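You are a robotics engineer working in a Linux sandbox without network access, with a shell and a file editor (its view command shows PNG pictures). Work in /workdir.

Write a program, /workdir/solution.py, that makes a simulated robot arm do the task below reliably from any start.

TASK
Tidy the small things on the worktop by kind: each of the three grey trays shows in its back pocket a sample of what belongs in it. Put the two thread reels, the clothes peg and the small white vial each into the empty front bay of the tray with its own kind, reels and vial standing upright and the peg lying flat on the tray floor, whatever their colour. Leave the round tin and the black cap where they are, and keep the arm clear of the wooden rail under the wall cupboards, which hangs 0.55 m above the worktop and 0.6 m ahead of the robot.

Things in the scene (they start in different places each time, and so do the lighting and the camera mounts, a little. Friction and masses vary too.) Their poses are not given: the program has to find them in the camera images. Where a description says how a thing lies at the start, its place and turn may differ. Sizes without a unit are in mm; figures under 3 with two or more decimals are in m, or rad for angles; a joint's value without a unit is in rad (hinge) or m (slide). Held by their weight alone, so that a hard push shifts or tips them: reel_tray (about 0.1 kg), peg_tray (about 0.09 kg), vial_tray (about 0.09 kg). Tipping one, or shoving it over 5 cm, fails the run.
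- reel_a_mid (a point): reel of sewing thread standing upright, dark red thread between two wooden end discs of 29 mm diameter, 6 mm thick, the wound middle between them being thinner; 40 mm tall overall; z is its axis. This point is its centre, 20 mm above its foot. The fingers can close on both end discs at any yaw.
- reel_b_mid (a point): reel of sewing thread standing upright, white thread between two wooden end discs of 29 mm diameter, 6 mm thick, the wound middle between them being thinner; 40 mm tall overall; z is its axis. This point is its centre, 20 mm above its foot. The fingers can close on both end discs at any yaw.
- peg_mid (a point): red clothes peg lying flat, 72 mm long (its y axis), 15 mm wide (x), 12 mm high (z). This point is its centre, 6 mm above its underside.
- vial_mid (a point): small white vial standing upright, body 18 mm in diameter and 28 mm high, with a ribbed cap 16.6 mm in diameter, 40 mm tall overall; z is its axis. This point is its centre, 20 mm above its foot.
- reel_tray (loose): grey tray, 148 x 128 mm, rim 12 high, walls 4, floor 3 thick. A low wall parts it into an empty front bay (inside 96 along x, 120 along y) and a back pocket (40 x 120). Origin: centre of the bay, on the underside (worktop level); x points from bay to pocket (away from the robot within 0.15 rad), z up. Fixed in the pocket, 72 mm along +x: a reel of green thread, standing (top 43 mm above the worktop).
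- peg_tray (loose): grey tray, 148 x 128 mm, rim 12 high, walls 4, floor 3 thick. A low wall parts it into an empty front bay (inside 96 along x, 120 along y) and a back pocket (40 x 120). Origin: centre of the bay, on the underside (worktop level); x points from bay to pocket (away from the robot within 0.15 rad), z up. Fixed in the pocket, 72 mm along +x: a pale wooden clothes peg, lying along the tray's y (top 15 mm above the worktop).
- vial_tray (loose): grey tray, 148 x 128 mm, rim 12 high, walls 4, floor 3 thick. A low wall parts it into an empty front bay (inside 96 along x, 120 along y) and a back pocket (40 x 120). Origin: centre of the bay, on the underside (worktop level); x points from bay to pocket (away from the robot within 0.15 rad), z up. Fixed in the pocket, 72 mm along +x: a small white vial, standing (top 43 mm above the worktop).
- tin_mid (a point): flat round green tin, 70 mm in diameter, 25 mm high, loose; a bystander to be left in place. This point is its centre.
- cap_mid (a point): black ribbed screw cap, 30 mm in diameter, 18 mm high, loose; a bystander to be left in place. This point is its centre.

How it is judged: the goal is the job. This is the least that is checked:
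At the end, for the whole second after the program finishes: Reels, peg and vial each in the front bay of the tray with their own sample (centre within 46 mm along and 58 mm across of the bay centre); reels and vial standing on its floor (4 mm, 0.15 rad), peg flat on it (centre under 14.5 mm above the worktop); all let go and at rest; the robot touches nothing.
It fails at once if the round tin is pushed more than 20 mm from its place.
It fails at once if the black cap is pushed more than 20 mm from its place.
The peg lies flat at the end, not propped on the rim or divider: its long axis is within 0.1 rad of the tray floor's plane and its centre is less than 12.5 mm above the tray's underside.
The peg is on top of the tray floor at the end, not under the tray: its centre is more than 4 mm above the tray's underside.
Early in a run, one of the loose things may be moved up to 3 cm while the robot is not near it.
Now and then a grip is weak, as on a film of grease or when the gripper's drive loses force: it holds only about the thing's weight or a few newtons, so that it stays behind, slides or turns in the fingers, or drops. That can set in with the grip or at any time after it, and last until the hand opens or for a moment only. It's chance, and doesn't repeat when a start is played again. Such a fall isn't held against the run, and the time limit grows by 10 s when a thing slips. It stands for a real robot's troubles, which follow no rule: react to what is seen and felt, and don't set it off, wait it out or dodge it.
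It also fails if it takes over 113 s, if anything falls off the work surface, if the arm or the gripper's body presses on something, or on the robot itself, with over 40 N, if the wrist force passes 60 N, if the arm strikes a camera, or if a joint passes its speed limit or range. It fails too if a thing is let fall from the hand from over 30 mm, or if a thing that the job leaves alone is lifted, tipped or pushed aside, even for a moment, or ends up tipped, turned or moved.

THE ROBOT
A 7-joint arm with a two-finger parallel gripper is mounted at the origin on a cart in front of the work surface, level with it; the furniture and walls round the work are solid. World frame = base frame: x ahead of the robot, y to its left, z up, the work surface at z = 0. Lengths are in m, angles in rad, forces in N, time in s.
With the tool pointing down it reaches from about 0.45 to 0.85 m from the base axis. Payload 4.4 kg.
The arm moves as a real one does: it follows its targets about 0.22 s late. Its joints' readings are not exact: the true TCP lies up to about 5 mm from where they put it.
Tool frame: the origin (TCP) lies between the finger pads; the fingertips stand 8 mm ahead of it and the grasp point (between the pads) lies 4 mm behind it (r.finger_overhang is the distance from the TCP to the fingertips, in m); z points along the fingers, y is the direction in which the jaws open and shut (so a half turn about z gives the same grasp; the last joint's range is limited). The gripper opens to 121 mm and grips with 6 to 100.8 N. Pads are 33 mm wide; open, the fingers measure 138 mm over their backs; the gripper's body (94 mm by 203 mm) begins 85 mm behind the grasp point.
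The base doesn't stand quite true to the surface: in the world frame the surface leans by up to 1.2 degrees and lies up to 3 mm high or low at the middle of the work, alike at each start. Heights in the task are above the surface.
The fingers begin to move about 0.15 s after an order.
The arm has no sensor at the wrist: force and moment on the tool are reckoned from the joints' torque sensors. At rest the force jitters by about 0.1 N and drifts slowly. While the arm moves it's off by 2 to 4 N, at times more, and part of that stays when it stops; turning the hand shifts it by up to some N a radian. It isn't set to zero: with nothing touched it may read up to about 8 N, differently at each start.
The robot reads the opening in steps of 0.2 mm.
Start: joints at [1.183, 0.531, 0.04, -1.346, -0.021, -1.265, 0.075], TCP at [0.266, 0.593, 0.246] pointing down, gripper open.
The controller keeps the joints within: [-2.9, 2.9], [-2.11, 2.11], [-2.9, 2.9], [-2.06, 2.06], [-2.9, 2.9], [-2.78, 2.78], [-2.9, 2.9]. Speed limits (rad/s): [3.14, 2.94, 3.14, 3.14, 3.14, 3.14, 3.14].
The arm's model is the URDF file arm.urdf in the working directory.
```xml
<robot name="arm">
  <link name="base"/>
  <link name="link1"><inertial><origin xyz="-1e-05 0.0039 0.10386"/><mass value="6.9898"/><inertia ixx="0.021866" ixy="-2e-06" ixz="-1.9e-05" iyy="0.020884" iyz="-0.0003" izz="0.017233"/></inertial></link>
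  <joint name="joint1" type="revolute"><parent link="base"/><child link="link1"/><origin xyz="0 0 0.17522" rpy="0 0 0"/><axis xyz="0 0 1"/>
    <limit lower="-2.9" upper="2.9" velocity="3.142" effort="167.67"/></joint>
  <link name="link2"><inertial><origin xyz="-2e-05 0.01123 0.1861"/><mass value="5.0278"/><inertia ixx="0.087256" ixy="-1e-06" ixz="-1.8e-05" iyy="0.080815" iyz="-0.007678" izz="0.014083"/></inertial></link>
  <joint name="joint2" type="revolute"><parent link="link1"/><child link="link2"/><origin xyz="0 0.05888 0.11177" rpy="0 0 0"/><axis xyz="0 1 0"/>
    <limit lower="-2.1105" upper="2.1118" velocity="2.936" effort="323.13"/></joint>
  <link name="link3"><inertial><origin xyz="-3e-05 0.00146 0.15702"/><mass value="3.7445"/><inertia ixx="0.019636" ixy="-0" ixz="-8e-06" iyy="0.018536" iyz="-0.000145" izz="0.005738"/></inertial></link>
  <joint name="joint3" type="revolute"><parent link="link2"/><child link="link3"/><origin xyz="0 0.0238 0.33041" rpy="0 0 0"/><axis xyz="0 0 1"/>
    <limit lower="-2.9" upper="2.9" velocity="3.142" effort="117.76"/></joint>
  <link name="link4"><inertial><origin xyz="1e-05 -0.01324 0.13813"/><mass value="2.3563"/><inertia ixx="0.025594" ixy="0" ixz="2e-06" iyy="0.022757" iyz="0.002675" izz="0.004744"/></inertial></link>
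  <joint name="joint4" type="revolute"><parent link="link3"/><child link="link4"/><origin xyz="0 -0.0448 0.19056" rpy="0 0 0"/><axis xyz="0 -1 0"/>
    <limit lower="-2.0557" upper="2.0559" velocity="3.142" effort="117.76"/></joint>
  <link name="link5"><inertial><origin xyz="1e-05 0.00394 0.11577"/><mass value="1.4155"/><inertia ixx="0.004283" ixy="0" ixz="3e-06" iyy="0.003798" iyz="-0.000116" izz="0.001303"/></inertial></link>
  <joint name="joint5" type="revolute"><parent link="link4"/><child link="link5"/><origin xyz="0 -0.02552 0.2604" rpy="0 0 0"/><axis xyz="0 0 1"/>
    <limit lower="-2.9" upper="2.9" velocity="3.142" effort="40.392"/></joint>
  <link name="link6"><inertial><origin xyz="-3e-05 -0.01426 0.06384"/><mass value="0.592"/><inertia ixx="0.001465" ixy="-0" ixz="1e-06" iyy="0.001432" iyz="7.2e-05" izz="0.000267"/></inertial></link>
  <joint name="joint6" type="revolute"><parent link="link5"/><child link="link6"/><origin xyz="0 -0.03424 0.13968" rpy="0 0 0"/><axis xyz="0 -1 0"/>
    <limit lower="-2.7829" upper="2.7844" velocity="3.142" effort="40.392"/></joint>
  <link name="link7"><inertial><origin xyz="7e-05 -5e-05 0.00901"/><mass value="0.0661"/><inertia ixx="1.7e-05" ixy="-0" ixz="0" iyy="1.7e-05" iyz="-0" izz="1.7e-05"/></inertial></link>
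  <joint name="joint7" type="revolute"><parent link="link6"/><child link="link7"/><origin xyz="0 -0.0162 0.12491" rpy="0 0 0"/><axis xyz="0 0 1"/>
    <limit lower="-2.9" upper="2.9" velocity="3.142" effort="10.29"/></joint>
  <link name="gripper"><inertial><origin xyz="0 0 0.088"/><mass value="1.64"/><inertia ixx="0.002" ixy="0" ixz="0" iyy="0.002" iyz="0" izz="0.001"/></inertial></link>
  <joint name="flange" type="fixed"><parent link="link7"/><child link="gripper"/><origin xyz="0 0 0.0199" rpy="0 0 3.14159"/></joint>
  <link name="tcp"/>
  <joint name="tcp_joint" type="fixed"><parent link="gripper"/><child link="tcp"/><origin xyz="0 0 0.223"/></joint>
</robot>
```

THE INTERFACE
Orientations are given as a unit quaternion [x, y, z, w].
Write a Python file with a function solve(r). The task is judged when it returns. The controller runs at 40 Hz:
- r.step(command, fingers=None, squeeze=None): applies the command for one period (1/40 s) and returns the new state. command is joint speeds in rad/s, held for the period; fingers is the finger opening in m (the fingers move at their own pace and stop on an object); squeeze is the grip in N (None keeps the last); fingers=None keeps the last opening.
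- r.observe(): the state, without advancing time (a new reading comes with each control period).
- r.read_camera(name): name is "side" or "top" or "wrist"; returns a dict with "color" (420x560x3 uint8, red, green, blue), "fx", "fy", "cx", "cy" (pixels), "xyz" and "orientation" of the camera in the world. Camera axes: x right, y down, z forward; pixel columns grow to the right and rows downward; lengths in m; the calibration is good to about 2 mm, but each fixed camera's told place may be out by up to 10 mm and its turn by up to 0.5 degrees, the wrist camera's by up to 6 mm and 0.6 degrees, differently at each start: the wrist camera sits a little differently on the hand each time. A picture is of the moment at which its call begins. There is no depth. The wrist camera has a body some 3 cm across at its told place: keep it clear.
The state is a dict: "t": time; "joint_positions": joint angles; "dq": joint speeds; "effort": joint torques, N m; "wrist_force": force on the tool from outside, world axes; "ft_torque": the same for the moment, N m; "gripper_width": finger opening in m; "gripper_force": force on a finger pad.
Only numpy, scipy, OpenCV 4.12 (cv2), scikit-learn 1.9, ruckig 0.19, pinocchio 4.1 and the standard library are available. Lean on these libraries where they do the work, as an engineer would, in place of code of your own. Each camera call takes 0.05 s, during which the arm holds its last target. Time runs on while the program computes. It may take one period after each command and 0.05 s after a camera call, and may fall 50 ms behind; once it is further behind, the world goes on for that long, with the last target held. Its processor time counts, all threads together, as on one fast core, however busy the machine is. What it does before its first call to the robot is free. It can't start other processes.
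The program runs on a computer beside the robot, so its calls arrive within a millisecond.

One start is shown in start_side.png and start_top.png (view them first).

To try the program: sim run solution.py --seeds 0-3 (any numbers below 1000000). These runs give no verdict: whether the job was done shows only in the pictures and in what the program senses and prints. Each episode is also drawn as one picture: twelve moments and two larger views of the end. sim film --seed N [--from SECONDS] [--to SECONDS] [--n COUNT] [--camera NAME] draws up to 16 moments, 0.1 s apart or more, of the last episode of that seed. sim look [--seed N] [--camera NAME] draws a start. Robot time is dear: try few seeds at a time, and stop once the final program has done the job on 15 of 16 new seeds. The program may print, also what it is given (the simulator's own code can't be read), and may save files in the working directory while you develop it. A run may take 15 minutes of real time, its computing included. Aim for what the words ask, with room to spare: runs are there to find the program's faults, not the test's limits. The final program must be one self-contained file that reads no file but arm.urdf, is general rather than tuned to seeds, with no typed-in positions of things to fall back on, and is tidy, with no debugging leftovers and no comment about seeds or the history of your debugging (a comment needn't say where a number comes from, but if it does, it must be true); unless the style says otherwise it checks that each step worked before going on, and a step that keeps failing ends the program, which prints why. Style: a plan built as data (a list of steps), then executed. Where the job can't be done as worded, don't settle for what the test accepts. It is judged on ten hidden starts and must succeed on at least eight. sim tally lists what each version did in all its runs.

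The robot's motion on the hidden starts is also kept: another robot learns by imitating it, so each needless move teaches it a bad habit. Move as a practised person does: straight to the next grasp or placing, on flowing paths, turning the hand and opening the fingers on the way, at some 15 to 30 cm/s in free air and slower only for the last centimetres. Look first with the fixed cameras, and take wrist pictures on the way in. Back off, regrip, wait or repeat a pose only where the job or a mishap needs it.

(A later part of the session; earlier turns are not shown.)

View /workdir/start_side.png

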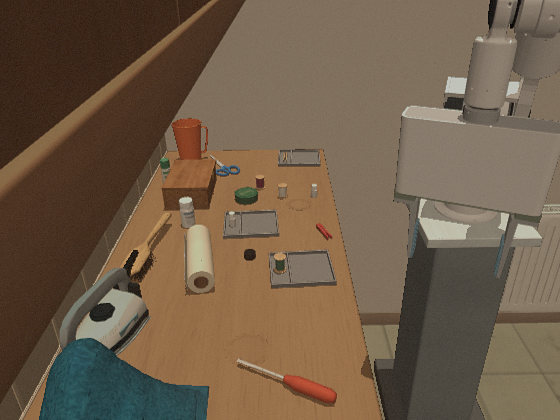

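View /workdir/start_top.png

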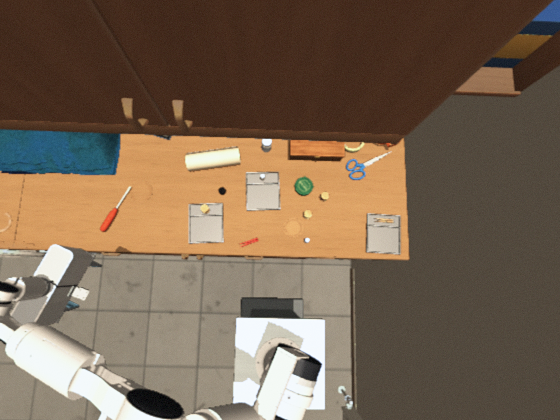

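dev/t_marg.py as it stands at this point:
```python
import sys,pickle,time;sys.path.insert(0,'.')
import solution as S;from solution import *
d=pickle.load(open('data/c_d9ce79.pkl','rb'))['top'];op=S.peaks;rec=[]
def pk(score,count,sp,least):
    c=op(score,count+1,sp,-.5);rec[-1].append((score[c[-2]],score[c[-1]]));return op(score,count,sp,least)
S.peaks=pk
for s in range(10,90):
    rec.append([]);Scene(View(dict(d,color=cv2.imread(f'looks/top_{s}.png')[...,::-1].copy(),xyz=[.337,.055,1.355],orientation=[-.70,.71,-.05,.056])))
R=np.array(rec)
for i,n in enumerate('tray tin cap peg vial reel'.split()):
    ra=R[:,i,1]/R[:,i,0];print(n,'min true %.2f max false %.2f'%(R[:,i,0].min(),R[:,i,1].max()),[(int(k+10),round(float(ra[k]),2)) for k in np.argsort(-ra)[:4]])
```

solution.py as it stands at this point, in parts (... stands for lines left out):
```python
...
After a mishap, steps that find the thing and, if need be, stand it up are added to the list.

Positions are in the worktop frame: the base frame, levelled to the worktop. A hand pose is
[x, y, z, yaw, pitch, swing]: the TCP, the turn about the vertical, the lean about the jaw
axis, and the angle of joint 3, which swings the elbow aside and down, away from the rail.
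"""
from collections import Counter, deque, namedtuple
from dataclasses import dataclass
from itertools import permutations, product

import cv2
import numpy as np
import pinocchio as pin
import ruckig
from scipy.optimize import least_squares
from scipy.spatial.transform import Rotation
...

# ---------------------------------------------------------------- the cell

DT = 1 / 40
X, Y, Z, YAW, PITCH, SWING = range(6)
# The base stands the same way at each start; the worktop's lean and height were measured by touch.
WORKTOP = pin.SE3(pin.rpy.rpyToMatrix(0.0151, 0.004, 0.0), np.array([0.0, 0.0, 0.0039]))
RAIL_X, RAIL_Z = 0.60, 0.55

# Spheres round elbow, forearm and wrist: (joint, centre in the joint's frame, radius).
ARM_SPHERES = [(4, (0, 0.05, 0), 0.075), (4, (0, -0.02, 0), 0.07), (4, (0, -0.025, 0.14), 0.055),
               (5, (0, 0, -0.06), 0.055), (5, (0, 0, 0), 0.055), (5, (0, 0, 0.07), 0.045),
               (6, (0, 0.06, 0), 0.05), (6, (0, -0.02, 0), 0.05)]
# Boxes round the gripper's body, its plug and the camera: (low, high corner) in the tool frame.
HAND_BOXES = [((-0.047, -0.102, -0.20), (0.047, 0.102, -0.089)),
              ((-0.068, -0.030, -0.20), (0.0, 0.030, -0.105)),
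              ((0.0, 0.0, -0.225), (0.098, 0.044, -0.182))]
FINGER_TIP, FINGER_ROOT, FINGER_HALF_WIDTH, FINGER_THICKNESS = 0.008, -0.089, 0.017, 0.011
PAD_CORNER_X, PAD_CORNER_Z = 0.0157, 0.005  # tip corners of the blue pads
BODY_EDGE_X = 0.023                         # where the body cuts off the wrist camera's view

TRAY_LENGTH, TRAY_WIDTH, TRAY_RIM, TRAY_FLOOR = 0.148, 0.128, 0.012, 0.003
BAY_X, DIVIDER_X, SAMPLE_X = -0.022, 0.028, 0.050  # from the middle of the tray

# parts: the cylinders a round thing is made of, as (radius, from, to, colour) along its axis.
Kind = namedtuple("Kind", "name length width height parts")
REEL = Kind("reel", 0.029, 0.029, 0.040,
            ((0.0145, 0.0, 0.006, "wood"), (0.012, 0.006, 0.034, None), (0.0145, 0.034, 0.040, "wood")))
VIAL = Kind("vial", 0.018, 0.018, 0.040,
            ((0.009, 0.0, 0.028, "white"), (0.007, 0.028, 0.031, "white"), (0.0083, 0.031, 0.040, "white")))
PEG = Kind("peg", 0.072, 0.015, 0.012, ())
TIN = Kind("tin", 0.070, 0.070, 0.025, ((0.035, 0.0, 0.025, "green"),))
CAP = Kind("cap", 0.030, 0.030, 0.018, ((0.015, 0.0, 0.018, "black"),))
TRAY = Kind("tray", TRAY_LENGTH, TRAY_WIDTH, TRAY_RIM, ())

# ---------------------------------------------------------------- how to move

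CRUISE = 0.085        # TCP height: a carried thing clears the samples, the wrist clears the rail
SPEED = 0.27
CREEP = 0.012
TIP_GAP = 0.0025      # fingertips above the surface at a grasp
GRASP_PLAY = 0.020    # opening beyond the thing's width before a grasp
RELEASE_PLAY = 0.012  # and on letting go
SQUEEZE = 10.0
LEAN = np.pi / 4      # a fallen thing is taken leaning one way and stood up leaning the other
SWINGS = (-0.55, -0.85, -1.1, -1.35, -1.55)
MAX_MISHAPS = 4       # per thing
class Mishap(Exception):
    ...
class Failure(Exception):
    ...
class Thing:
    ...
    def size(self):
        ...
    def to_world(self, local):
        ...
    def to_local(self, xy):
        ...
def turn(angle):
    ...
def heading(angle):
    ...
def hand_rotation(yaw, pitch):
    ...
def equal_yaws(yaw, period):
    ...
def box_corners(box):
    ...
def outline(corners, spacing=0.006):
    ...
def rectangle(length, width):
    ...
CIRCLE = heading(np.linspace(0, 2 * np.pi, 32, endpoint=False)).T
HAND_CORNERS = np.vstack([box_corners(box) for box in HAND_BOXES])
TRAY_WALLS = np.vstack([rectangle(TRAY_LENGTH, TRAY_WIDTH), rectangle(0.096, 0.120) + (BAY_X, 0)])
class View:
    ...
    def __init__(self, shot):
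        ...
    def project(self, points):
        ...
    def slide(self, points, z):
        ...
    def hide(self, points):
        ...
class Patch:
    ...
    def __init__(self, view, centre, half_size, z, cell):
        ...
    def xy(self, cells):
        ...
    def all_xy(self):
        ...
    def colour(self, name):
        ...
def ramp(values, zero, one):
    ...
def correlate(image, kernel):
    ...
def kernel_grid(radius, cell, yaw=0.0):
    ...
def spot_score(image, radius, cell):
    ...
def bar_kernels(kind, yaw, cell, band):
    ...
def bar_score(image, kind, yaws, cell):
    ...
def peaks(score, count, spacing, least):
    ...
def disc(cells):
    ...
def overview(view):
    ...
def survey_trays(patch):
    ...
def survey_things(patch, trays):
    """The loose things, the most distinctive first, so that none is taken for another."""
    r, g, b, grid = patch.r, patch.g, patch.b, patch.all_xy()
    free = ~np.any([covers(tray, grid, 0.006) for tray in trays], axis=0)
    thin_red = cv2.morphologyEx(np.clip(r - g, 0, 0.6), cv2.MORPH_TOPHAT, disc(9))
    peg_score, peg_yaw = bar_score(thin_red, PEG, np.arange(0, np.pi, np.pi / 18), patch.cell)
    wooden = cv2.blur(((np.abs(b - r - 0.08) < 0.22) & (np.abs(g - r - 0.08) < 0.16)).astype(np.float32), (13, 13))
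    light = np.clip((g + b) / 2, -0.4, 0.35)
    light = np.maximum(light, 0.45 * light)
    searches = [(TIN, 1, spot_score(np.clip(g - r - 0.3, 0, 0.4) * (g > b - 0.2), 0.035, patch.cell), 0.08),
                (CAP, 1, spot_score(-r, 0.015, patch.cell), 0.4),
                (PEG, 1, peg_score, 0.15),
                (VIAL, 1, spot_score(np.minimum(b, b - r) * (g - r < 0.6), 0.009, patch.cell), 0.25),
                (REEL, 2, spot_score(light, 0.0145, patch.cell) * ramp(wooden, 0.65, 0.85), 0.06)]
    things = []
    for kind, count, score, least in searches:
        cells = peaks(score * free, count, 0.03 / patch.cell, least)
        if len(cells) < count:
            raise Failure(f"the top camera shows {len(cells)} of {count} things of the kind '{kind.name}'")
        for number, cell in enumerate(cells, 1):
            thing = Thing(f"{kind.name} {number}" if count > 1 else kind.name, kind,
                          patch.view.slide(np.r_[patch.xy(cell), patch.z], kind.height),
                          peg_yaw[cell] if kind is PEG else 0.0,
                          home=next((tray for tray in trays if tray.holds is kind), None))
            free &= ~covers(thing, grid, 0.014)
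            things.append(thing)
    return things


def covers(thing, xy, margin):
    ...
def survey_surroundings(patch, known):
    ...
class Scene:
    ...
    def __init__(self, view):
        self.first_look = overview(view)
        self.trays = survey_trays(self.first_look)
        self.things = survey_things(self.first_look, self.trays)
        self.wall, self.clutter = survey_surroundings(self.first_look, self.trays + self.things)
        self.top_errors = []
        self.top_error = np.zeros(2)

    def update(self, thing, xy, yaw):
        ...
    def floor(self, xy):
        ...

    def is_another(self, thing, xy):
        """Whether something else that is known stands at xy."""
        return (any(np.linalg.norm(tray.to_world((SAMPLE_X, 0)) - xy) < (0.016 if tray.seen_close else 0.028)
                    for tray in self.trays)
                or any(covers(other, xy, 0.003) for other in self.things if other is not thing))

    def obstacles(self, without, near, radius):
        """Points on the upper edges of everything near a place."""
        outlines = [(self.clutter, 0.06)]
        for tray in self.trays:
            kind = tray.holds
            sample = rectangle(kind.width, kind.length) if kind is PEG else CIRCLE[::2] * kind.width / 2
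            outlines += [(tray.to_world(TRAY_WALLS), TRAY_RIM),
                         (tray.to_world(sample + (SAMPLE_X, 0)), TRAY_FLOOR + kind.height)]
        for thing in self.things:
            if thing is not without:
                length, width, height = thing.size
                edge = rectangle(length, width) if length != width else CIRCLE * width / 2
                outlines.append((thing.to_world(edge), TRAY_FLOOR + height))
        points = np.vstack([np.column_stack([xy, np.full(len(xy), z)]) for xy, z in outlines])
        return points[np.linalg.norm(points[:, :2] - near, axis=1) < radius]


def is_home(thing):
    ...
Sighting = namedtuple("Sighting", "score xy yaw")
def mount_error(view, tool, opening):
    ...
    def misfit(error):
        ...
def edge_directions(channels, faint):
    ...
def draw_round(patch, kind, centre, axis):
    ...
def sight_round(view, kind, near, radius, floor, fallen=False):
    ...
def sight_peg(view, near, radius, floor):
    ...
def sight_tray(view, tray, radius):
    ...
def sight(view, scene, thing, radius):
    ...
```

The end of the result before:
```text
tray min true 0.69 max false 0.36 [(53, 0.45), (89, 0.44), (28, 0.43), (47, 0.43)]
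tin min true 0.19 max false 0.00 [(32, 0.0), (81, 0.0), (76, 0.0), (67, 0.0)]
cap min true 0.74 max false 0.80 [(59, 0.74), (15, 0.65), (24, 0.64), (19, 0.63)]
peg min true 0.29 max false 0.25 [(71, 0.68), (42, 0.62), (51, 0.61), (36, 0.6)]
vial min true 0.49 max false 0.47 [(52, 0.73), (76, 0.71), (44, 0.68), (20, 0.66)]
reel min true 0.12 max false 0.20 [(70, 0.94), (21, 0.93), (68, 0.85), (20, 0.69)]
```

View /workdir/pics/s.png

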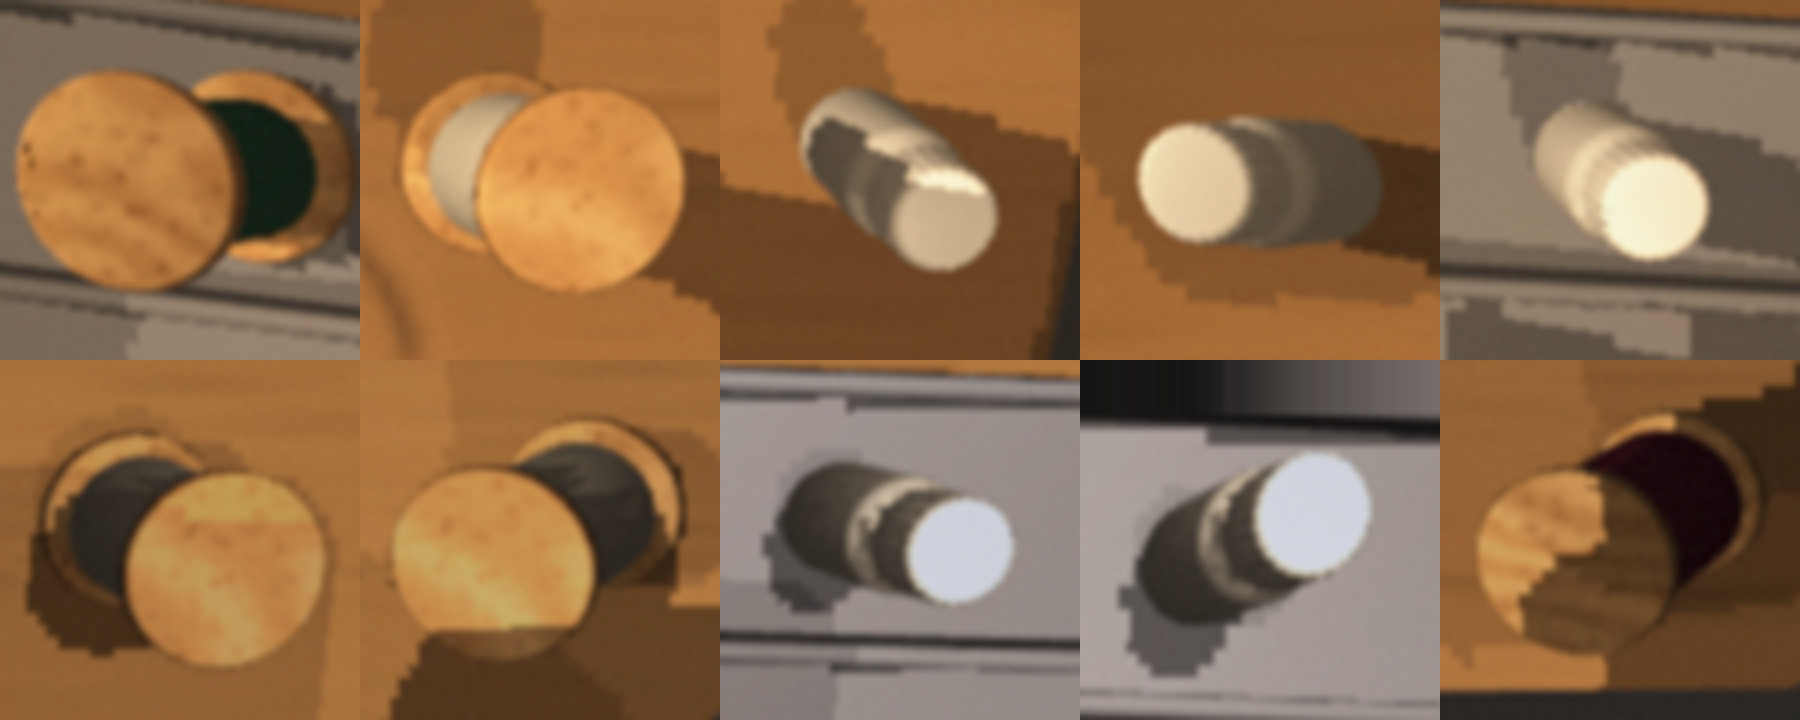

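```bash
cd /workdir; python3 - <<'E'
s=open('solution.py').read()
s=s.replace('''    free = ~np.any([covers(tray, grid, 0.006) for tray in trays], axis=0)
''','''    free = (grid[..., X] < REACH_X) & ~np.any([covers(tray, grid, 0.006) for tray in trays], axis=0)
''').replace('''RAIL_X, RAIL_Z = 0.60, 0.55
''','''RAIL_X, RAIL_Z = 0.60, 0.55
REACH_X = 0.72  # as far as the hand is sent under the cupboards
''')
s+='''

# ---------------------------------------------------------------- the arm

def fingers_box(opening):
    half = opening / 2 + FINGER_THICKNESS
    return (-FINGER_HALF_WIDTH, -half, FINGER_ROOT), (FINGER_HALF_WIDTH, half, FINGER_TIP)


def hand_gap(pose, boxes, obstacles):
    """The least distance from boxes fixed to the hand to the obstacles; negative if they overlap."""
    low, high = np.array(boxes).transpose(1, 0, 2)[:, :, None]
    points = (obstacles - pose[:3]) @ hand_rotation(pose[YAW], pose[PITCH])
    return np.maximum(low - points, points - high).max(2).min(initial=1.0)


def wall_gap(pose, wall):
    return pose[Y] + (HAND_CORNERS @ hand_rotation(pose[YAW], pose[PITCH])[Y]).min() - wall


class Glide:
    """Jerk-limited motion of some coordinates towards a goal that may change on the way."""

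    def __init__(self, start, speed, acceleration, jerk):
        count = len(start)
        self.generator = ruckig.Ruckig(count, DT)
        self.state, self.next = ruckig.InputParameter(count), ruckig.OutputParameter(count)
        self.state.current_position = list(start)
        self.state.max_velocity, self.state.max_acceleration, self.state.max_jerk = speed, acceleration, jerk
        self.state.synchronization = ruckig.Synchronization.Phase
        self.time_left = 0.0

    def step(self, goal):
        self.state.target_position = list(goal)
        self.generator.update(self.state, self.next)
        self.next.pass_to_input(self.state)
        self.time_left = max(0.0, self.next.trajectory.duration - self.next.time)
        return self.next.new_position


class Arm:
    """Kinematics and motion. The height moves on its own, so lifting and travelling can blend."""
    LEVEL = [X, Y, YAW, PITCH, SWING]
    SOLVED = [0, 1, 3, 4, 5, 6]  # joint 3 is set by the swing

    def __init__(self, robot):
        self.robot = robot
        self.model = pin.buildModelFromUrdf("arm.urdf")
        self.data, self.tcp = self.model.createData(), self.model.getFrameId("tcp")
        self.state = robot.observe()
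        self.joints = np.array(self.state["joint_positions"])
        tool = self.tool()
        yaw = np.arctan2(tool.rotation[Y, X], tool.rotation[X, X])
        self.pose = np.r_[tool.translation, yaw, 0.0, self.joints[2]]
        self.start_pose = self.pose.copy()
        self.level = Glide(self.pose[self.LEVEL], [SPEED, SPEED, 1.3, 0.7, 0.9],
                           [0.7, 0.7, 3.5, 1.5, 2.0], [4.0, 4.0, 20.0, 8.0, 10.0])
        self.height = Glide(self.pose[[Z]], [0.16], [0.7], [5.0])
        self.level_goal = None
        self.camera_error = mount_error(View(robot.read_camera("wrist")), tool, self.opening)

    @property
    def opening(self):
        return self.state["gripper_width"]

    @property
    def upward_force(self):
        return self.state["wrist_force"][Z]

    def tool(self):
        """The measured tool frame."""
        pin.framesForwardKinematics(self.model, self.data, np.array(self.state["joint_positions"]))
        return WORKTOP.actInv(self.data.oMf[self.tcp])

    def solve(self, pose, joints):
        """The joint angles for a pose, starting from some nearby; None if there are none."""
        goal = WORKTOP * pin.SE3(hand_rotation(pose[YAW], pose[PITCH]), pose[:3])
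        joints = joints.copy()
        joints[2] = pose[SWING]
        for _ in range(12):
            jacobian = pin.computeFrameJacobian(self.model, self.data, joints, self.tcp, pin.LOCAL)[:, self.SOLVED]
            error = pin.log6(pin.updateFramePlacement(self.model, self.data, self.tcp).actInv(goal)).vector
            if error @ error < 1e-10:
                return joints
            change = np.linalg.solve(jacobian, error)
            joints[self.SOLVED] += change / max(1.0, 2 * np.abs(change).max())
        return None

    def clear_of(self, wall):
        """Whether the arm, in the pose last solved, keeps clear of rail, cupboards and wall."""
        for joint, centre, radius in ARM_SPHERES:
            x, y, z = self.data.oMi[joint].act(np.array(centre, float))
            if min(np.hypot(max(RAIL_X - x, 0), max(RAIL_Z - z, 0)), y - wall, z - 0.1) < radius + 0.022:
                return False
        return True

    def can_reach(self, goals, wall):
        """Whether the arm can travel to each goal in turn, and down to it."""
        pose, joints = self.pose, self.joints
        pose = with_height(pose, max(pose[Z], CRUISE))
        for goal in goals:
            above = with_height(goal, CRUISE)
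            count = int(np.max(np.abs(above - pose) / (0.15, 0.15, 0.1, 0.5, 0.1, 0.25))) + 2
            way = np.linspace(pose, above, count)[1:]
            way[:, Z] = CRUISE
            for pose in (*way, goal, above):
                before, joints = joints, self.solve(pose, joints)
                if (joints is None or np.any(np.abs(joints) > self.model.upperPositionLimit - 0.04)
                        or np.abs(joints - before).max() > 1.0 or abs(joints[5]) < 0.2
                        or not self.clear_of(wall) or wall_gap(pose, wall) < 0.012):
                    return False
        return True

    def step(self, goal, opening=None):
        """One control period towards a pose."""
        if not np.array_equal(goal[self.LEVEL], self.level_goal):
            self.level_goal = goal[self.LEVEL]
            way = np.abs(goal[:2] - self.pose[:2]) + 0.01
            self.level.state.max_velocity = [*(SPEED * way / np.linalg.norm(way)).clip(0.1),
                                             *self.level.state.max_velocity[2:]]
        self.pose[self.LEVEL] = self.level.step(self.level_goal)
        self.pose[[Z]] = self.height.step(goal[[Z]])
        joints = self.solve(self.pose, self.joints)
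        if joints is None:
            raise Failure("the hand's path leads out of the arm's reach")
        speeds = (joints - self.joints) / DT
        speeds /= max(1.0, np.max(np.abs(speeds) / (0.75 * self.model.velocityLimit)))
        self.joints = self.joints + speeds * DT
        self.state = self.robot.step(speeds, fingers=opening, squeeze=SQUEEZE)

    def look(self):
        """A wrist picture, with the mount corrected and the hand masked out."""
        self.state = self.robot.observe()
        view, tool, half = View(self.robot.read_camera("wrist")), self.tool(), self.opening / 2
        view.origin += tool.rotation @ self.camera_error
        boxes = [((-0.018, side * (half - 0.001), FINGER_ROOT), (0.018, side * (half + 0.012), 0.009))
                 for side in (1, -1)]
        for box in boxes + [((-0.05, -0.11, FINGER_ROOT), (BODY_EDGE_X, 0.11, FINGER_ROOT))]:
            view.hide(box_corners(box) @ tool.rotation.T + tool.translation)
        return view

    def can_see(self, xy, z):
        """Whether a point is well inside the wrist picture, and not behind the hand."""
        point = self.tool().actInv(np.r_[xy, z])
        x, y = (CAMERA + (point - CAMERA) * (FINGER_TIP - CAMERA[Z]) / (point[Z] - CAMERA[Z]))[:2]
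        beside = abs(y) - self.opening / 2
        behind_finger = x < FINGER_HALF_WIDTH + 0.008 and -0.010 < beside < 0.035
        return -0.021 < x < 0.11 and abs(y - CAMERA[Y]) < 0.115 and not behind_finger


def with_height(pose, z):
    return np.r_[pose[:2], z, pose[3:]]


# ---------------------------------------------------------------- choosing grasps and places

# A hand pose for a thing at xy, whose axis is at yaw. width is what the jaws span.
Option = namedtuple("Option", "pose xy yaw width cost")
# How a thing is held: its centre in the tool frame, the grasp, and the opening it gave.
Hold = namedtuple("Hold", "centre grasp opening")


def tip_depth(pitch):
    return FINGER_TIP * np.cos(pitch) + FINGER_HALF_WIDTH * abs(np.sin(pitch))


def upright_grasps(thing, floor, hand_yaw):
    """Grasps from straight above. The dearer ones serve where something is in the way."""
    length, width, height = thing.size
    if length == width:
        ways = [(yaw, width, 0.0) for yaw in equal_yaws(hand_yaw, np.pi / 12)]
        variants = [(0.0, 0.0, 0.0), (0.0, TRAY_RIM + 0.002 - floor, 4.0)]
    else:
        ways = ([(yaw, width, 0.0) for yaw in equal_yaws(thing.yaw, np.pi)]
                + [(yaw, length, 6.0) for yaw in equal_yaws(thing.yaw + np.pi / 2, np.pi)])
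        variants = [(0.0, 0.0, 0.0), (0.011, 0.0, 2.0), (-0.011, 0.0, 2.0)]
    z = floor + FINGER_TIP + TIP_GAP
    return [Option(np.array([*(thing.xy + shift * heading(yaw)), z + lift, yaw, 0, 0]),
                   thing.xy, thing.yaw, span, cost + extra)
            for yaw, span, cost in ways for shift, lift, extra in variants]


def leaning_grasps(kind, xy, yaw, floor, cost=0.0):
    """Grasps of a fallen thing, a little above its middle, with the hand leaning over its top."""
    tcp = [*(xy + (kind.width / 2 - 0.008) * heading(yaw)), floor + tip_depth(LEAN) + TIP_GAP - 0.001]
    return [Option(np.array([*tcp, hand_yaw, -LEAN * np.sign(np.cos(hand_yaw - yaw)), 0]), xy, yaw, kind.width, cost)
            for hand_yaw in equal_yaws(yaw, np.pi)]


def placing(hold, xy, z, hand_yaw, cost=0.0):
    """The option that brings the held thing's centre to a place. A leaning grasp stands it up."""
    grasp = hold.grasp
    pitch = -grasp.pose[PITCH]
    tcp = np.array([*xy, z]) - hand_rotation(hand_yaw, pitch) @ hold.centre
    return Option(np.array([*tcp, hand_yaw, pitch, 0]), xy, grasp.yaw + hand_yaw - grasp.pose[YAW], grasp.width, cost)


def planned_hold(grasp, centre_height):
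    pose = grasp.pose
    centre = (np.r_[grasp.xy, centre_height] - pose[:3]) @ hand_rotation(pose[YAW], pose[PITCH])
    return Hold(centre, grasp, grasp.width)


def bay_places(thing, scene):
    """Places in the thing's bay, with their costs. Two of a kind stand on opposite sides."""
    tray = thing.home
    mates = [other for other in scene.things if other.home is tray and other is not thing]
    if not mates:
        spots = [((0, 0), 0.0), ((0, 0.012), 0.15), ((0, 0.022), 0.4)]
    else:
        spots = [((0.022, 0), 0.0), ((-0.022, 0), 0.0), ((0.022, 0.018), 0.2), ((-0.022, 0.018), 0.2),
                 ((0, 0.027), 0.1), ((0, -0.027), 0.1), ((0, 0.034), 0.3), ((0, -0.010), 0.3)]
        if is_home(mates[0]):
            taken = tray.to_local(mates[0].xy) - (BAY_X, 0)
            spots = [(spot, cost) for spot, cost in spots if np.linalg.norm(spot - taken) > thing.kind.width + 0.005]
        else:
            spots = spots[:-1]
    return [(tray.to_world((BAY_X + x, y)), cost) for (x, y), cost in spots]


def lower_boxes(option, play, held):
    """Boxes round the open fingers and, unless it is round and upright, the held thing."""
    low, high = fingers_box(option.width + play)
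    boxes = [(low, (high[X], high[Y], high[Z] + 0.001))]
    if held is not None and held.size[0] > option.width:
        half = held.size / 2
        boxes.append(((-half[0], -half[1], -0.03), (half[0], half[1], FINGER_TIP + TIP_GAP)))
    return boxes


# ---------------------------------------------------------------- the steps

Step = namedtuple("Step", "action thing")


class Job:
    """The steps a plan can name, and the moves they are made of."""

    def __init__(self, robot):
        self.robot = robot
        self.scene = Scene(View(robot.read_camera("top")))
        self.arm = Arm(robot)
        self.hold = None
        self.clear_height = 0.0  # the hand rises to here before it travels

    # -- choosing

    def cost(self, option, play, held, obstacles):
        """An option's own cost, plus that of turning to it and of any lack of room."""
        pose = option.pose
        gap = hand_gap(pose, lower_boxes(option, play, held) + (HAND_BOXES if pose[PITCH] else []), obstacles)
        if gap < (0.004 if pose[PITCH] else -0.003):
            return np.inf
        tightness = max(0, 1 - gap / 0.010) ** 2 + max(0, 1.5 - wall_gap(pose, self.scene.wall) / 0.022) ** 2
        return option.cost + abs(pose[YAW] - self.arm.pose[YAW]) + 8 * tightness

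    def choose(self, thing, options, play, then=None):
        """The cheapest option that the arm can reach, changing its swing least; or None."""
        arm, held = self.arm, thing if self.hold else None
        if not options:
            return None
        places = np.array([option.xy for option in options])
        radius = np.ptp(places, axis=0).max() + (0.25 if options[0].pose[PITCH] else 0.08)
        obstacles = self.scene.obstacles(thing, places.mean(0), radius)
        # Options wait under a lower bound of their cost, and get their full cost when first in line.
        queue = [(option.cost + abs(option.pose[YAW] - arm.pose[YAW]), False, number)
                 for number, option in enumerate(options)]
        heapify(queue)
        while queue:
            cost, full, number = heappop(queue)
            option = options[number]
            if not full:
                heappush(queue, (self.cost(option, play, held, obstacles), True, number))
            elif cost < np.inf:
                for swing in sorted(SWINGS, key=lambda swing: abs(swing - arm.pose[SWING])):
                    goals = [np.r_[o.pose[:SWING], swing] for o in ([option, then(option)] if then else [option])]
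                    if arm.can_reach(goals, self.scene.wall):
                        return option._replace(pose=goals[0])
        return None

    def follow(self, option, thing, shift, rotation, play, choose):
        """The option, moved along with what it was chosen for, or another if room has run short."""
        pose = option.pose.copy()
        pose[:2] += shift
        pose[YAW] += rotation
        moved = option._replace(pose=pose, xy=option.xy + shift, yaw=option.yaw + rotation)
        boxes = lower_boxes(moved, play, thing if self.hold else None)
        if (hand_gap(pose, boxes, self.scene.obstacles(thing, moved.xy, 0.08)) > 0.003
                and self.arm.can_reach([pose], self.scene.wall)):
            return moved
        return choose()

    # -- seeing and feeling

    def locate(self, view, thing, radius):
        """Update a thing from a wrist picture. Returns whether it was seen."""
        sighting = sight(view, self.scene, thing, radius)
        if sighting:
            rotation = (sighting.yaw - thing.yaw + np.pi / 2) % np.pi - np.pi / 2
            round_and_upright = thing.kind.parts and not thing.fallen
            self.scene.update(thing, sighting.xy, thing.yaw + (0.0 if round_and_upright else rotation))
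        return sighting is not None

    def check_hold(self, thing):
        if self.hold and self.arm.opening < 0.5 * min(self.hold.opening, thing.kind.width):
            self.hold = None
            thing.xy = self.arm.tool().translation[:2].copy()
            raise Mishap("it slipped from the fingers")

    def sits_as_grasped(self, view, thing):
        """Whether the held thing is, as far as can be felt and seen, where it was in the fingers."""
        if abs(self.arm.opening - self.hold.opening) > 0.0009:
            return False
        if thing.fallen or thing.kind is PEG:
            return True
        centre = self.arm.tool().act(self.hold.centre)
        sightings = sight_round(view, thing.kind, centre[:2], 0.012, centre[Z] - thing.kind.height / 2)
        return bool(sightings) and np.linalg.norm(sightings[0].xy - centre[:2]) < 0.003

    # -- moving

    def travel(self, goal, z, opening=None):
        """One period of the way: up out of the things, across at cruising height, then down to z."""
        arm = self.arm
        if arm.pose[Z] < self.clear_height:
            arm.step(with_height(arm.pose, CRUISE))
            return
        self.clear_height = 0.0
        way = np.abs(goal - arm.pose)
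        arriving = np.hypot(way[X], way[Y]) < 0.035 and way[YAW] < 0.2 and way[PITCH] < 0.08
        lined_up = np.hypot(way[X], way[Y]) < 0.012 and way[YAW] < 0.08 and way[PITCH] < 0.03
        z = z if lined_up else max(z, goal[Z] + HOVER) if arriving else CRUISE
        arm.step(with_height(goal, min(z, CRUISE)), opening if arm.pose[Z] > CRUISE - 0.02 else None)

    def approach(self, thing, target, option, revise, opening=None):
        """Travel until the hand is coming down over the option, revising it from wrist pictures."""
        arm, sightings, misses, next_picture = self.arm, 0, 0, 0.0
        wanted = 1 if self.hold else 2
        while sightings < wanted:
            self.travel(option.pose, option.pose[Z] + (0.0 if sightings else HOVER), opening)
            self.check_hold(thing)
            position = arm.tool().translation
            distance = np.linalg.norm(position[:2] - option.pose[:2])
            there = distance < (0.012 if sightings else 0.004)
            in_view = (not sightings and distance < 0.115 and position[Z] < CRUISE + 0.08
                       and arm.can_see(target.xy, target.size[Z]))
            if (there or in_view) and arm.state["t"] >= next_picture and not self.clear_height:
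                revised = revise(arm.look(), option, sightings == 0)
                next_picture = arm.state["t"] + 0.2
                if revised or sightings:
                    option, sightings = revised or option, sightings + 1
                elif there:
                    misses += 1
                    if misses == 3:
                        return None
        return option

    def descend(self, thing, goal, force_limit, opening=None):
        """Finish the way down. Returns False if the hand met something first."""
        arm, free_force = self.arm, self.arm.upward_force
        while np.abs(arm.pose - goal).max() > 1e-4:
            self.travel(goal, goal[Z], opening)
            self.check_hold(thing)
            if arm.upward_force - free_force > force_limit:
                return False
        return True

    def feel_down(self, thing, goal):
        """Lower slowly until the held thing touches."""
        arm, reach = self.arm, thing.kind.height
        self.descend(thing, with_height(goal, min(arm.pose[Z], goal[Z] + reach)), np.inf)
        forces, z = deque(maxlen=12), arm.pose[Z]
        while z > goal[Z] and (len(forces) < 4 or arm.upward_force - np.median(forces) < 3.0):
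            forces.append(arm.upward_force)
            z -= CREEP * DT
            arm.step(with_height(goal, z))
            self.check_hold(thing)
        return with_height(goal, max(goal[Z], arm.tool().translation[Z] - 0.001)) if z > goal[Z] else goal

    def move_to(self, goal, opening=None):
        """Travel at cruising height to a pose, and stop there."""
        arm = self.arm
        while np.abs(arm.pose - goal).max() > 1e-4 or np.abs(arm.state["dq"]).max() > 0.1:
            self.travel(goal, CRUISE, opening)

    def rise(self, to):
        """Go straight up, until the measured height is reached."""
        while self.arm.tool().translation[Z] < to:
            self.arm.step(with_height(self.arm.pose, CRUISE))

    def grasp(self, thing, options, then=None):
        arm, scene = self.arm, self.scene

        def choose():
            option = self.choose(thing, options(), GRASP_PLAY, then)
            if option is None:
                raise Mishap("there is no room or reach for a grasp")
            return option

        def revise(view, option, first):
            if not self.locate(view, thing, 0.055 if first else 0.008):
                return None
            if first:
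                for other in scene.things + scene.trays:
                    if other is not thing and covers(other, thing.xy, 0.065) and arm.can_see(other.xy, other.size[Z]):
                        self.locate(view, other, 0.035)
            return self.follow(option, thing, thing.xy - option.xy, thing.yaw - option.yaw, GRASP_PLAY, choose)

        option = choose()
        option = self.approach(thing, thing, option, revise, option.width + GRASP_PLAY)
        if option is None:
            raise Mishap("it is not where it was")
        reached = self.descend(thing, option.pose, 12.0, option.width + GRASP_PLAY)
        self.clear_height = option.pose[Z] + LIFT
        if not reached:
            raise Mishap("the fingers met something on the way down")
        openings = deque([np.inf], maxlen=3)
        for _ in range(60):
            arm.step(option.pose, 0.0)
            openings.append(arm.opening)
            if arm.state["gripper_force"] > 0.6 * SQUEEZE or arm.opening < option.width + 0.004:
                if np.ptp(openings) < 0.0003:
                    break
        if not -0.006 < arm.opening - option.width < 0.004:
            self.release(option.pose, option.width + GRASP_PLAY)
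            raise Mishap("the fingers did not close on it properly")
        centre = arm.tool().actInv(np.r_[thing.xy, scene.floor(thing.xy) + thing.size[Z] / 2])
        self.hold = Hold(centre * (1, 0, 1), option, arm.opening)

    def release(self, pose, opening):
        self.hold = None
        halfway = (self.arm.opening + opening) / 2
        for _ in range(60):
            self.arm.step(pose, opening)
            if self.arm.opening >= halfway:
                return
        raise Failure("the fingers do not open")

    def put(self, thing, options, tray=None):
        """Set the held thing down at the best of the options, and see that it stays as it was put."""
        arm, secure = self.arm, True

        def choose():
            option = self.choose(thing, options(), RELEASE_PLAY)
            if option is None:
                raise Failure(f"there is no room or reach to set down the {thing.name}")
            return option

        def revise(view, option, _):
            nonlocal secure
            spot = tray.to_local(option.xy)
            if not self.locate(view, tray, 0.055):
                return None
            secure = self.sits_as_grasped(view, thing)
            return self.follow(option, thing, tray.to_world(spot) - option.xy, 0.0, RELEASE_PLAY, choose)

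        option = choose()
        if tray:
            option = self.approach(thing, tray, option, revise)
            if option is None:
                raise Failure(f"the wrist camera does not find the {tray.name}")
        goal = with_height(option.pose, option.pose[Z] - PRESS)
        if not secure:
            print(f"the {thing.name} may have moved in the fingers: lowering it by feel")
            goal = self.feel_down(thing, goal)
        elif not self.descend(thing, goal, 30.0):
            goal = with_height(goal, arm.tool().translation[Z])
        for _ in range(3):  # the arm lags a little more than the fingers do
            arm.step(goal)
        self.release(goal, option.width + RELEASE_PLAY)
        thing.xy, thing.yaw, thing.fallen = option.xy, option.yaw, thing.fallen and not goal[PITCH]
        self.rise(min(goal[Z] + 0.012, CRUISE - 0.003))
        if not self.locate(arm.look(), thing, 0.008):
            self.rise(CRUISE - 0.01)
            if not self.locate(arm.look(), thing, 0.008):
                raise Mishap("it did not stay as it was put")
        if tray and not is_home(thing):
            raise Mishap("it is not wholly in its bay")

    # -- the usual steps

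    def pick(self, thing):
        self.grasp(thing, lambda: upright_grasps(thing, self.scene.floor(thing.xy), self.arm.pose[YAW]))

    def put_in_bay(self, thing):
        def options():
            return [placing(self.hold, xy, TRAY_FLOOR + thing.kind.height / 2, yaw, cost)
                    for xy, cost in bay_places(thing, self.scene)
                    for yaw in equal_yaws(self.arm.pose[YAW], np.pi / 12)]

        self.put(thing, options, thing.home)

    def withdraw(self, _):
        self.move_to(with_height(self.arm.pose, CRUISE))

    # -- steps after a mishap

    def standing_up(self, thing, grasp):
        """The option that stands a thing up on the spot after a leaning grasp."""
        floor = self.scene.floor(grasp.xy)
        hold = self.hold if self.hold and self.hold.grasp is grasp else planned_hold(grasp, floor + thing.kind.width / 2)
        return placing(hold, grasp.xy, floor + thing.kind.height / 2, grasp.pose[YAW])

    def righting_grasps(self, thing, xy, yaws, cost=0.0):
        """Leaning grasps of the thing, were it at xy, that leave room to lean the other way too."""
        obstacles = self.scene.obstacles(thing, xy, 0.25)
        return [grasp for yaw in yaws for grasp in leaning_grasps(thing.kind, xy, yaw, self.scene.floor(xy), cost)
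                if self.cost(self.standing_up(thing, grasp), GRASP_PLAY, None, obstacles) < np.inf]

    def can_right(self, thing):
        grasps = self.righting_grasps(thing, thing.xy, [thing.yaw])
        return self.choose(thing, grasps, GRASP_PLAY, partial(self.standing_up, thing)) is not None

    def lay_in_the_open(self, thing):
        """Lay the held, fallen thing at the nearest place, and in a direction, fit for standing it up."""
        scene, grasps = self.scene, []
        front = min(tray.xy[X] for tray in scene.trays) + BAY_X
        for xy in map(np.array, product(np.arange(front, RAIL_X, 0.035), np.arange(scene.wall + 0.3, 0.5, 0.035))):
            if not scene.floor(xy) and not len(scene.obstacles(thing, xy, 0.05)):
                grasps += self.righting_grasps(thing, xy, np.arctan2(xy[Y], xy[X]) + np.array([1.6, -1.6, 1.3, -1.3]),
                                               10 * np.linalg.norm(xy - thing.xy))
        site = self.choose(thing, grasps, GRASP_PLAY + 0.01, partial(self.standing_up, thing))
        grasp = self.hold.grasp
        xy, yaw = (site or grasp).xy, (site or grasp).yaw
        self.put(thing, lambda: [placing(self.hold, xy, scene.floor(xy) + thing.kind.width / 2, hand_yaw)
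                                 for hand_yaw in equal_yaws(grasp.pose[YAW] + yaw - grasp.yaw, 2 * np.pi)])
        if site is None:
            raise Failure(f"there is no open place to stand up the {thing.name}")

    def pick_leaning(self, thing):
        self.grasp(thing, lambda: self.righting_grasps(thing, thing.xy, [thing.yaw]), partial(self.standing_up, thing))

    def stand_up(self, thing):
        self.put(thing, lambda: [self.standing_up(thing, self.hold.grasp)])

    def find(self, thing):
        """Look for a thing round its last known place, then wherever the top camera shows a change."""
        self.clear_height = CRUISE - 0.02 if self.arm.level.time_left == 0 else 0.0
        if self.search(thing, thing.xy):
            return
        self.stand_back()
        if not any(self.search(thing, xy) for xy in self.scene.changes(View(self.robot.read_camera("top")), thing)):
            raise Failure(f"the {thing.name} is nowhere to be seen")

    def stand_back(self):
        """Go back to the start pose, out of the top camera's way."""
        arm = self.arm
        while np.abs(arm.pose - arm.start_pose).max() > 1e-4 or np.abs(arm.state["dq"]).max() > 0.02:
            arm.step(arm.start_pose if arm.pose[X] < RAIL_X - 0.2 else with_height(arm.start_pose, CRUISE))

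    def search(self, thing, near):
        """Hold the wrist camera over a place, and look there for the thing, upright or fallen."""
        arm, scene, kind = self.arm, self.scene, thing.kind
        vantage = self.choose(thing, [Option(np.array([*(near - 0.05 * heading(yaw)), CRUISE, yaw, 0, 0]), near, 0, 0, 0)
                                      for yaw in equal_yaws(arm.pose[YAW], np.pi / 6)], 0.0)
        if vantage is None:
            return False
        self.move_to(vantage.pose, kind.width + GRASP_PLAY)
        previous = None
        for _ in range(12):  # until it has come to rest
            found = search_picture(arm.look(), scene, thing, near)
            if found is None:
                return False
            sighting, thing.fallen = found
            thing.xy, thing.yaw, thing.seen_close = sighting.xy, sighting.yaw, True
            if not thing.fallen or (previous and np.linalg.norm(previous.xy - sighting.xy) < 0.002):
                break
            previous = sighting
            for _ in range(8):
                arm.step(vantage.pose)
        return True


# ---------------------------------------------------------------- the plan

def steps_for(job, thing):
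    """The steps that bring a thing from its present state into its bay."""
    actions = [] if is_home(thing) else [Job.pick, Job.put_in_bay]
    if thing.fallen:
        actions = [Job.pick_leaning, Job.stand_up] + actions
        if not job.can_right(thing):
            actions = [Job.pick, Job.lay_in_the_open] + actions
    return [Step(action, thing) for action in actions]


def make_plan(job):
    """All the steps, with the things in the order that makes the empty hand travel least."""
    def empty_travel(order):
        starts = [job.arm.pose[:2]] + [thing.home.xy for thing in order]
        return sum(np.linalg.norm(thing.xy - start) for thing, start in zip(order, starts))

    order = min(permutations(thing for thing in job.scene.things if thing.home), key=empty_travel)
    return [step for thing in order for step in steps_for(job, thing)] + [Step(Job.withdraw, None)]


def execute(job, plan):
    mishaps = Counter()
    while plan:
        action, thing = plan.pop(0)
        if action in (Job.pick, Job.put_in_bay) and not job.hold and is_home(thing):
            continue
        try:
            action(job, thing)
        except Mishap as mishap:
            print(f"{action.__name__}, {thing.name}: {mishap}")
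            mishaps[thing] += 1
            if mishaps[thing] > MAX_MISHAPS:
                raise Failure(f"the {thing.name} keeps giving trouble: {mishap}") from mishap
            plan = [Step(Job.find, thing)] + [step for step in plan if step.thing is not thing]
        else:
            if action is Job.find:
                plan = steps_for(job, thing) + plan


def solve(r):
    try:
        job = Job(r)
        execute(job, make_plan(job))
        print("done: the reels, the peg and the vial were each seen in their bays")
    except Failure as failure:
        print(f"stopped: {failure}")
'''
s=s.replace('''from itertools import''','''from functools import partial
from heapq import heapify, heappop, heappush
from itertools import''')
s=s.replace('''SPEED = 0.27
''','''HOVER = 0.052         # the hand comes no nearer than this, from above, to a goal it has not seen
LIFT = 0.026          # and rises this far before it starts to travel
PRESS = 0.001         # a placing aims this far below the surface
SPEED = 0.27
''').replace('''BODY_EDGE_X = 0.023 ''','''CAMERA = np.array([0.077, 0.022, -0.203])   # nominal place of the wrist camera
BODY_EDGE_X = 0.023 ''')
s=s.replace('''    def obstacles(self, without''','''    def changes(self, view, thing):
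        """Places, nearest first, where the top view has changed in a way no other thing explains."""
        before, now = self.first_look, overview(view)
        change = np.max(np.abs([now.r - before.r, now.g - before.g, now.b - before.b]), axis=0)
        grid = now.all_xy() + self.top_error
        explained = np.any([covers(other, grid, 0.008) for other in self.things if other is not thing]
                           + [covers(first, now.all_xy(), 0.012) for first in self.first_places], axis=0)
        score = cv2.blur(np.minimum(change, 0.5) * ~explained, (7, 7)) * (grid[..., X] < REACH_X)
        return sorted((grid[cell] for cell in peaks(score, 5, 0.08 / now.cell, 0.12)),
                      key=lambda xy: np.linalg.norm(xy - thing.xy))

    def obstacles(self, without''').replace('''        self.top_errors = []
''','''        self.first_places = [replace(thing) for thing in self.things]
        self.top_errors = []
''').replace("import dataclass","import dataclass, replace")
s=s.replace('''

# ---------------------------------------------------------------- the arm
''','''

def search_picture(view, scene, thing, near):
    """The best sighting of a thing in the whole picture, and whether it has fallen; or None."""
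    kind = thing.kind
    if kind is PEG:
        found = [(sighting, False) for sighting in sight_peg(view, near, 0.15, scene.floor(near))]
    else:
        # A thing's look depends on its place, so each hint is checked with a model drawn there.
        tiles = [near + offset for offset in product((-0.09, 0.0, 0.09), repeat=2)]
        found = [(sighting, fallen) for fallen in (False, True) for tile in tiles
                 for hint in sight_round(view, kind, tile, 0.065, 0.0, fallen)
                 for sighting in sight_round(view, kind, hint.xy, 0.008, scene.floor(hint.xy), fallen)]
    return max((f for f in found if not scene.is_another(thing, f[0].xy)), default=None, key=lambda f: f[0].score)


# ---------------------------------------------------------------- the arm
''')
open('solution.py','w').write(s)
E
python3 dev/t_marg.py
cat > dev/harness.py <<'E'

# ---- dev harness
import pickle as _pk,hashlib as _hl,traceback as _tb,time as _tm
_solve=solve
class _R:
    def __init__(s,r): s.r=r;s.log=[];s.pics=[];s.force=None
    def observe(s): return s.r.observe()
    def step(s,c,fingers=None,squeeze=None):
        fingers=_inject(s,fingers)
        st=s.r.step(c,fingers=fingers,squeeze=squeeze);s.log.append((_J[0].arm.pose.copy(),st));return st
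    def read_camera(s,n):
        st=s.r.observe();p=s.r.read_camera(n);s.pics.append((n,st,p));return p
def _inject(s,f): return f
_J=[None];_cur=[None]
def _wrap(n):
    f=getattr(Job,n)
    def g(self,t):
        _J[0]=self;_cur[0]=(n,t,self.arm.state['t']);print('%.2f %s %s'%(self.arm.state['t'],n,t and t.name))
        f(self,t);print('      end',self.arm.pose.round(3).tolist(),'w %.1f'%(self.arm.opening*1000),(self.hold.centre*1000).round(1) if self.hold else (t.fallen,t.xy.round(3),round(t.yaw,2),(t.home.to_local(t.xy)-(BAY_X,0)).round(3)) if t else '')
    g.__name__=n;setattr(Job,n,g)
for _n in 'pick put_in_bay withdraw find pick_leaning stand_up lay_in_the_open'.split():_wrap(_n)
_s=sight
def sight(v,sc,t,rad):
    s=_s(v,sc,t,rad);print('      %.2f see'%_J[0].arm.state['t'],t.name,s and '%.2f %s'%(s.score,((s.xy-t.xy)*1000).round(1)));return s
def solve(r):
    R=_R(r)
    try:_solve(R)
    except Exception:print(_tb.format_exc())
    h=_hl.md5(np.array(R.pics[0][2]['xyz']).tobytes()).hexdigest()[:6];print('log',h)
    _pk.dump((R.log,R.pics),open(f'/workdir/data/r_{h}.pkl','wb'))
E
cat solution.py dev/harness.py > trial.py; sim run trial.py --seeds 0-1
```

```text
tray min true 0.69 max false 0.36 [(53, 0.45), (89, 0.44), (28, 0.43), (47, 0.43)]
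tin min true 0.19 max false 0.00 [(32, 0.0), (81, 0.0), (76, 0.0), (69, 0.0)]
cap min true 0.74 max false 0.65 [(84, 0.61), (30, 0.6), (21, 0.52), (41, 0.49)]
peg min true 0.29 max false 0.25 [(71, 0.68), (42, 0.62), (51, 0.61), (36, 0.6)]
vial min true 0.49 max false 0.44 [(76, 0.71), (20, 0.66), (24, 0.65), (14, 0.64)]
reel min true 0.12 max false 0.13 [(70, 0.89), (30, 0.58), (65, 0.57), (71, 0.56)]
seed 0: ran (1.63 s, 0.18 s of it while the program computed)
  peaks (forces smoothed over 0.04 s; joint_speed as a share of its limit): {'wrist_N': 0.03, 'joint_speed': 0.0}
  printed:
    0.23 pick reel 2
    pick, reel 2: there is no room or reach for a grasp
    0.23 find reel 2
    stopped: the reel 2 is nowhere to be seen
    log 1a83d6
seed 1: ran (1.63 s, 0.18 s of it while the program computed)
  peaks (forces smoothed over 0.04 s; joint_speed as a share of its limit): {'wrist_N': 0.03, 'joint_speed': 0.0}
  printed:
    0.23 pick reel 1
    pick, reel 1: there is no room or reach for a grasp
    0.23 find reel 1
    stopped: the reel 1 is nowhere to be seen
    log d9ce79
2 run
```

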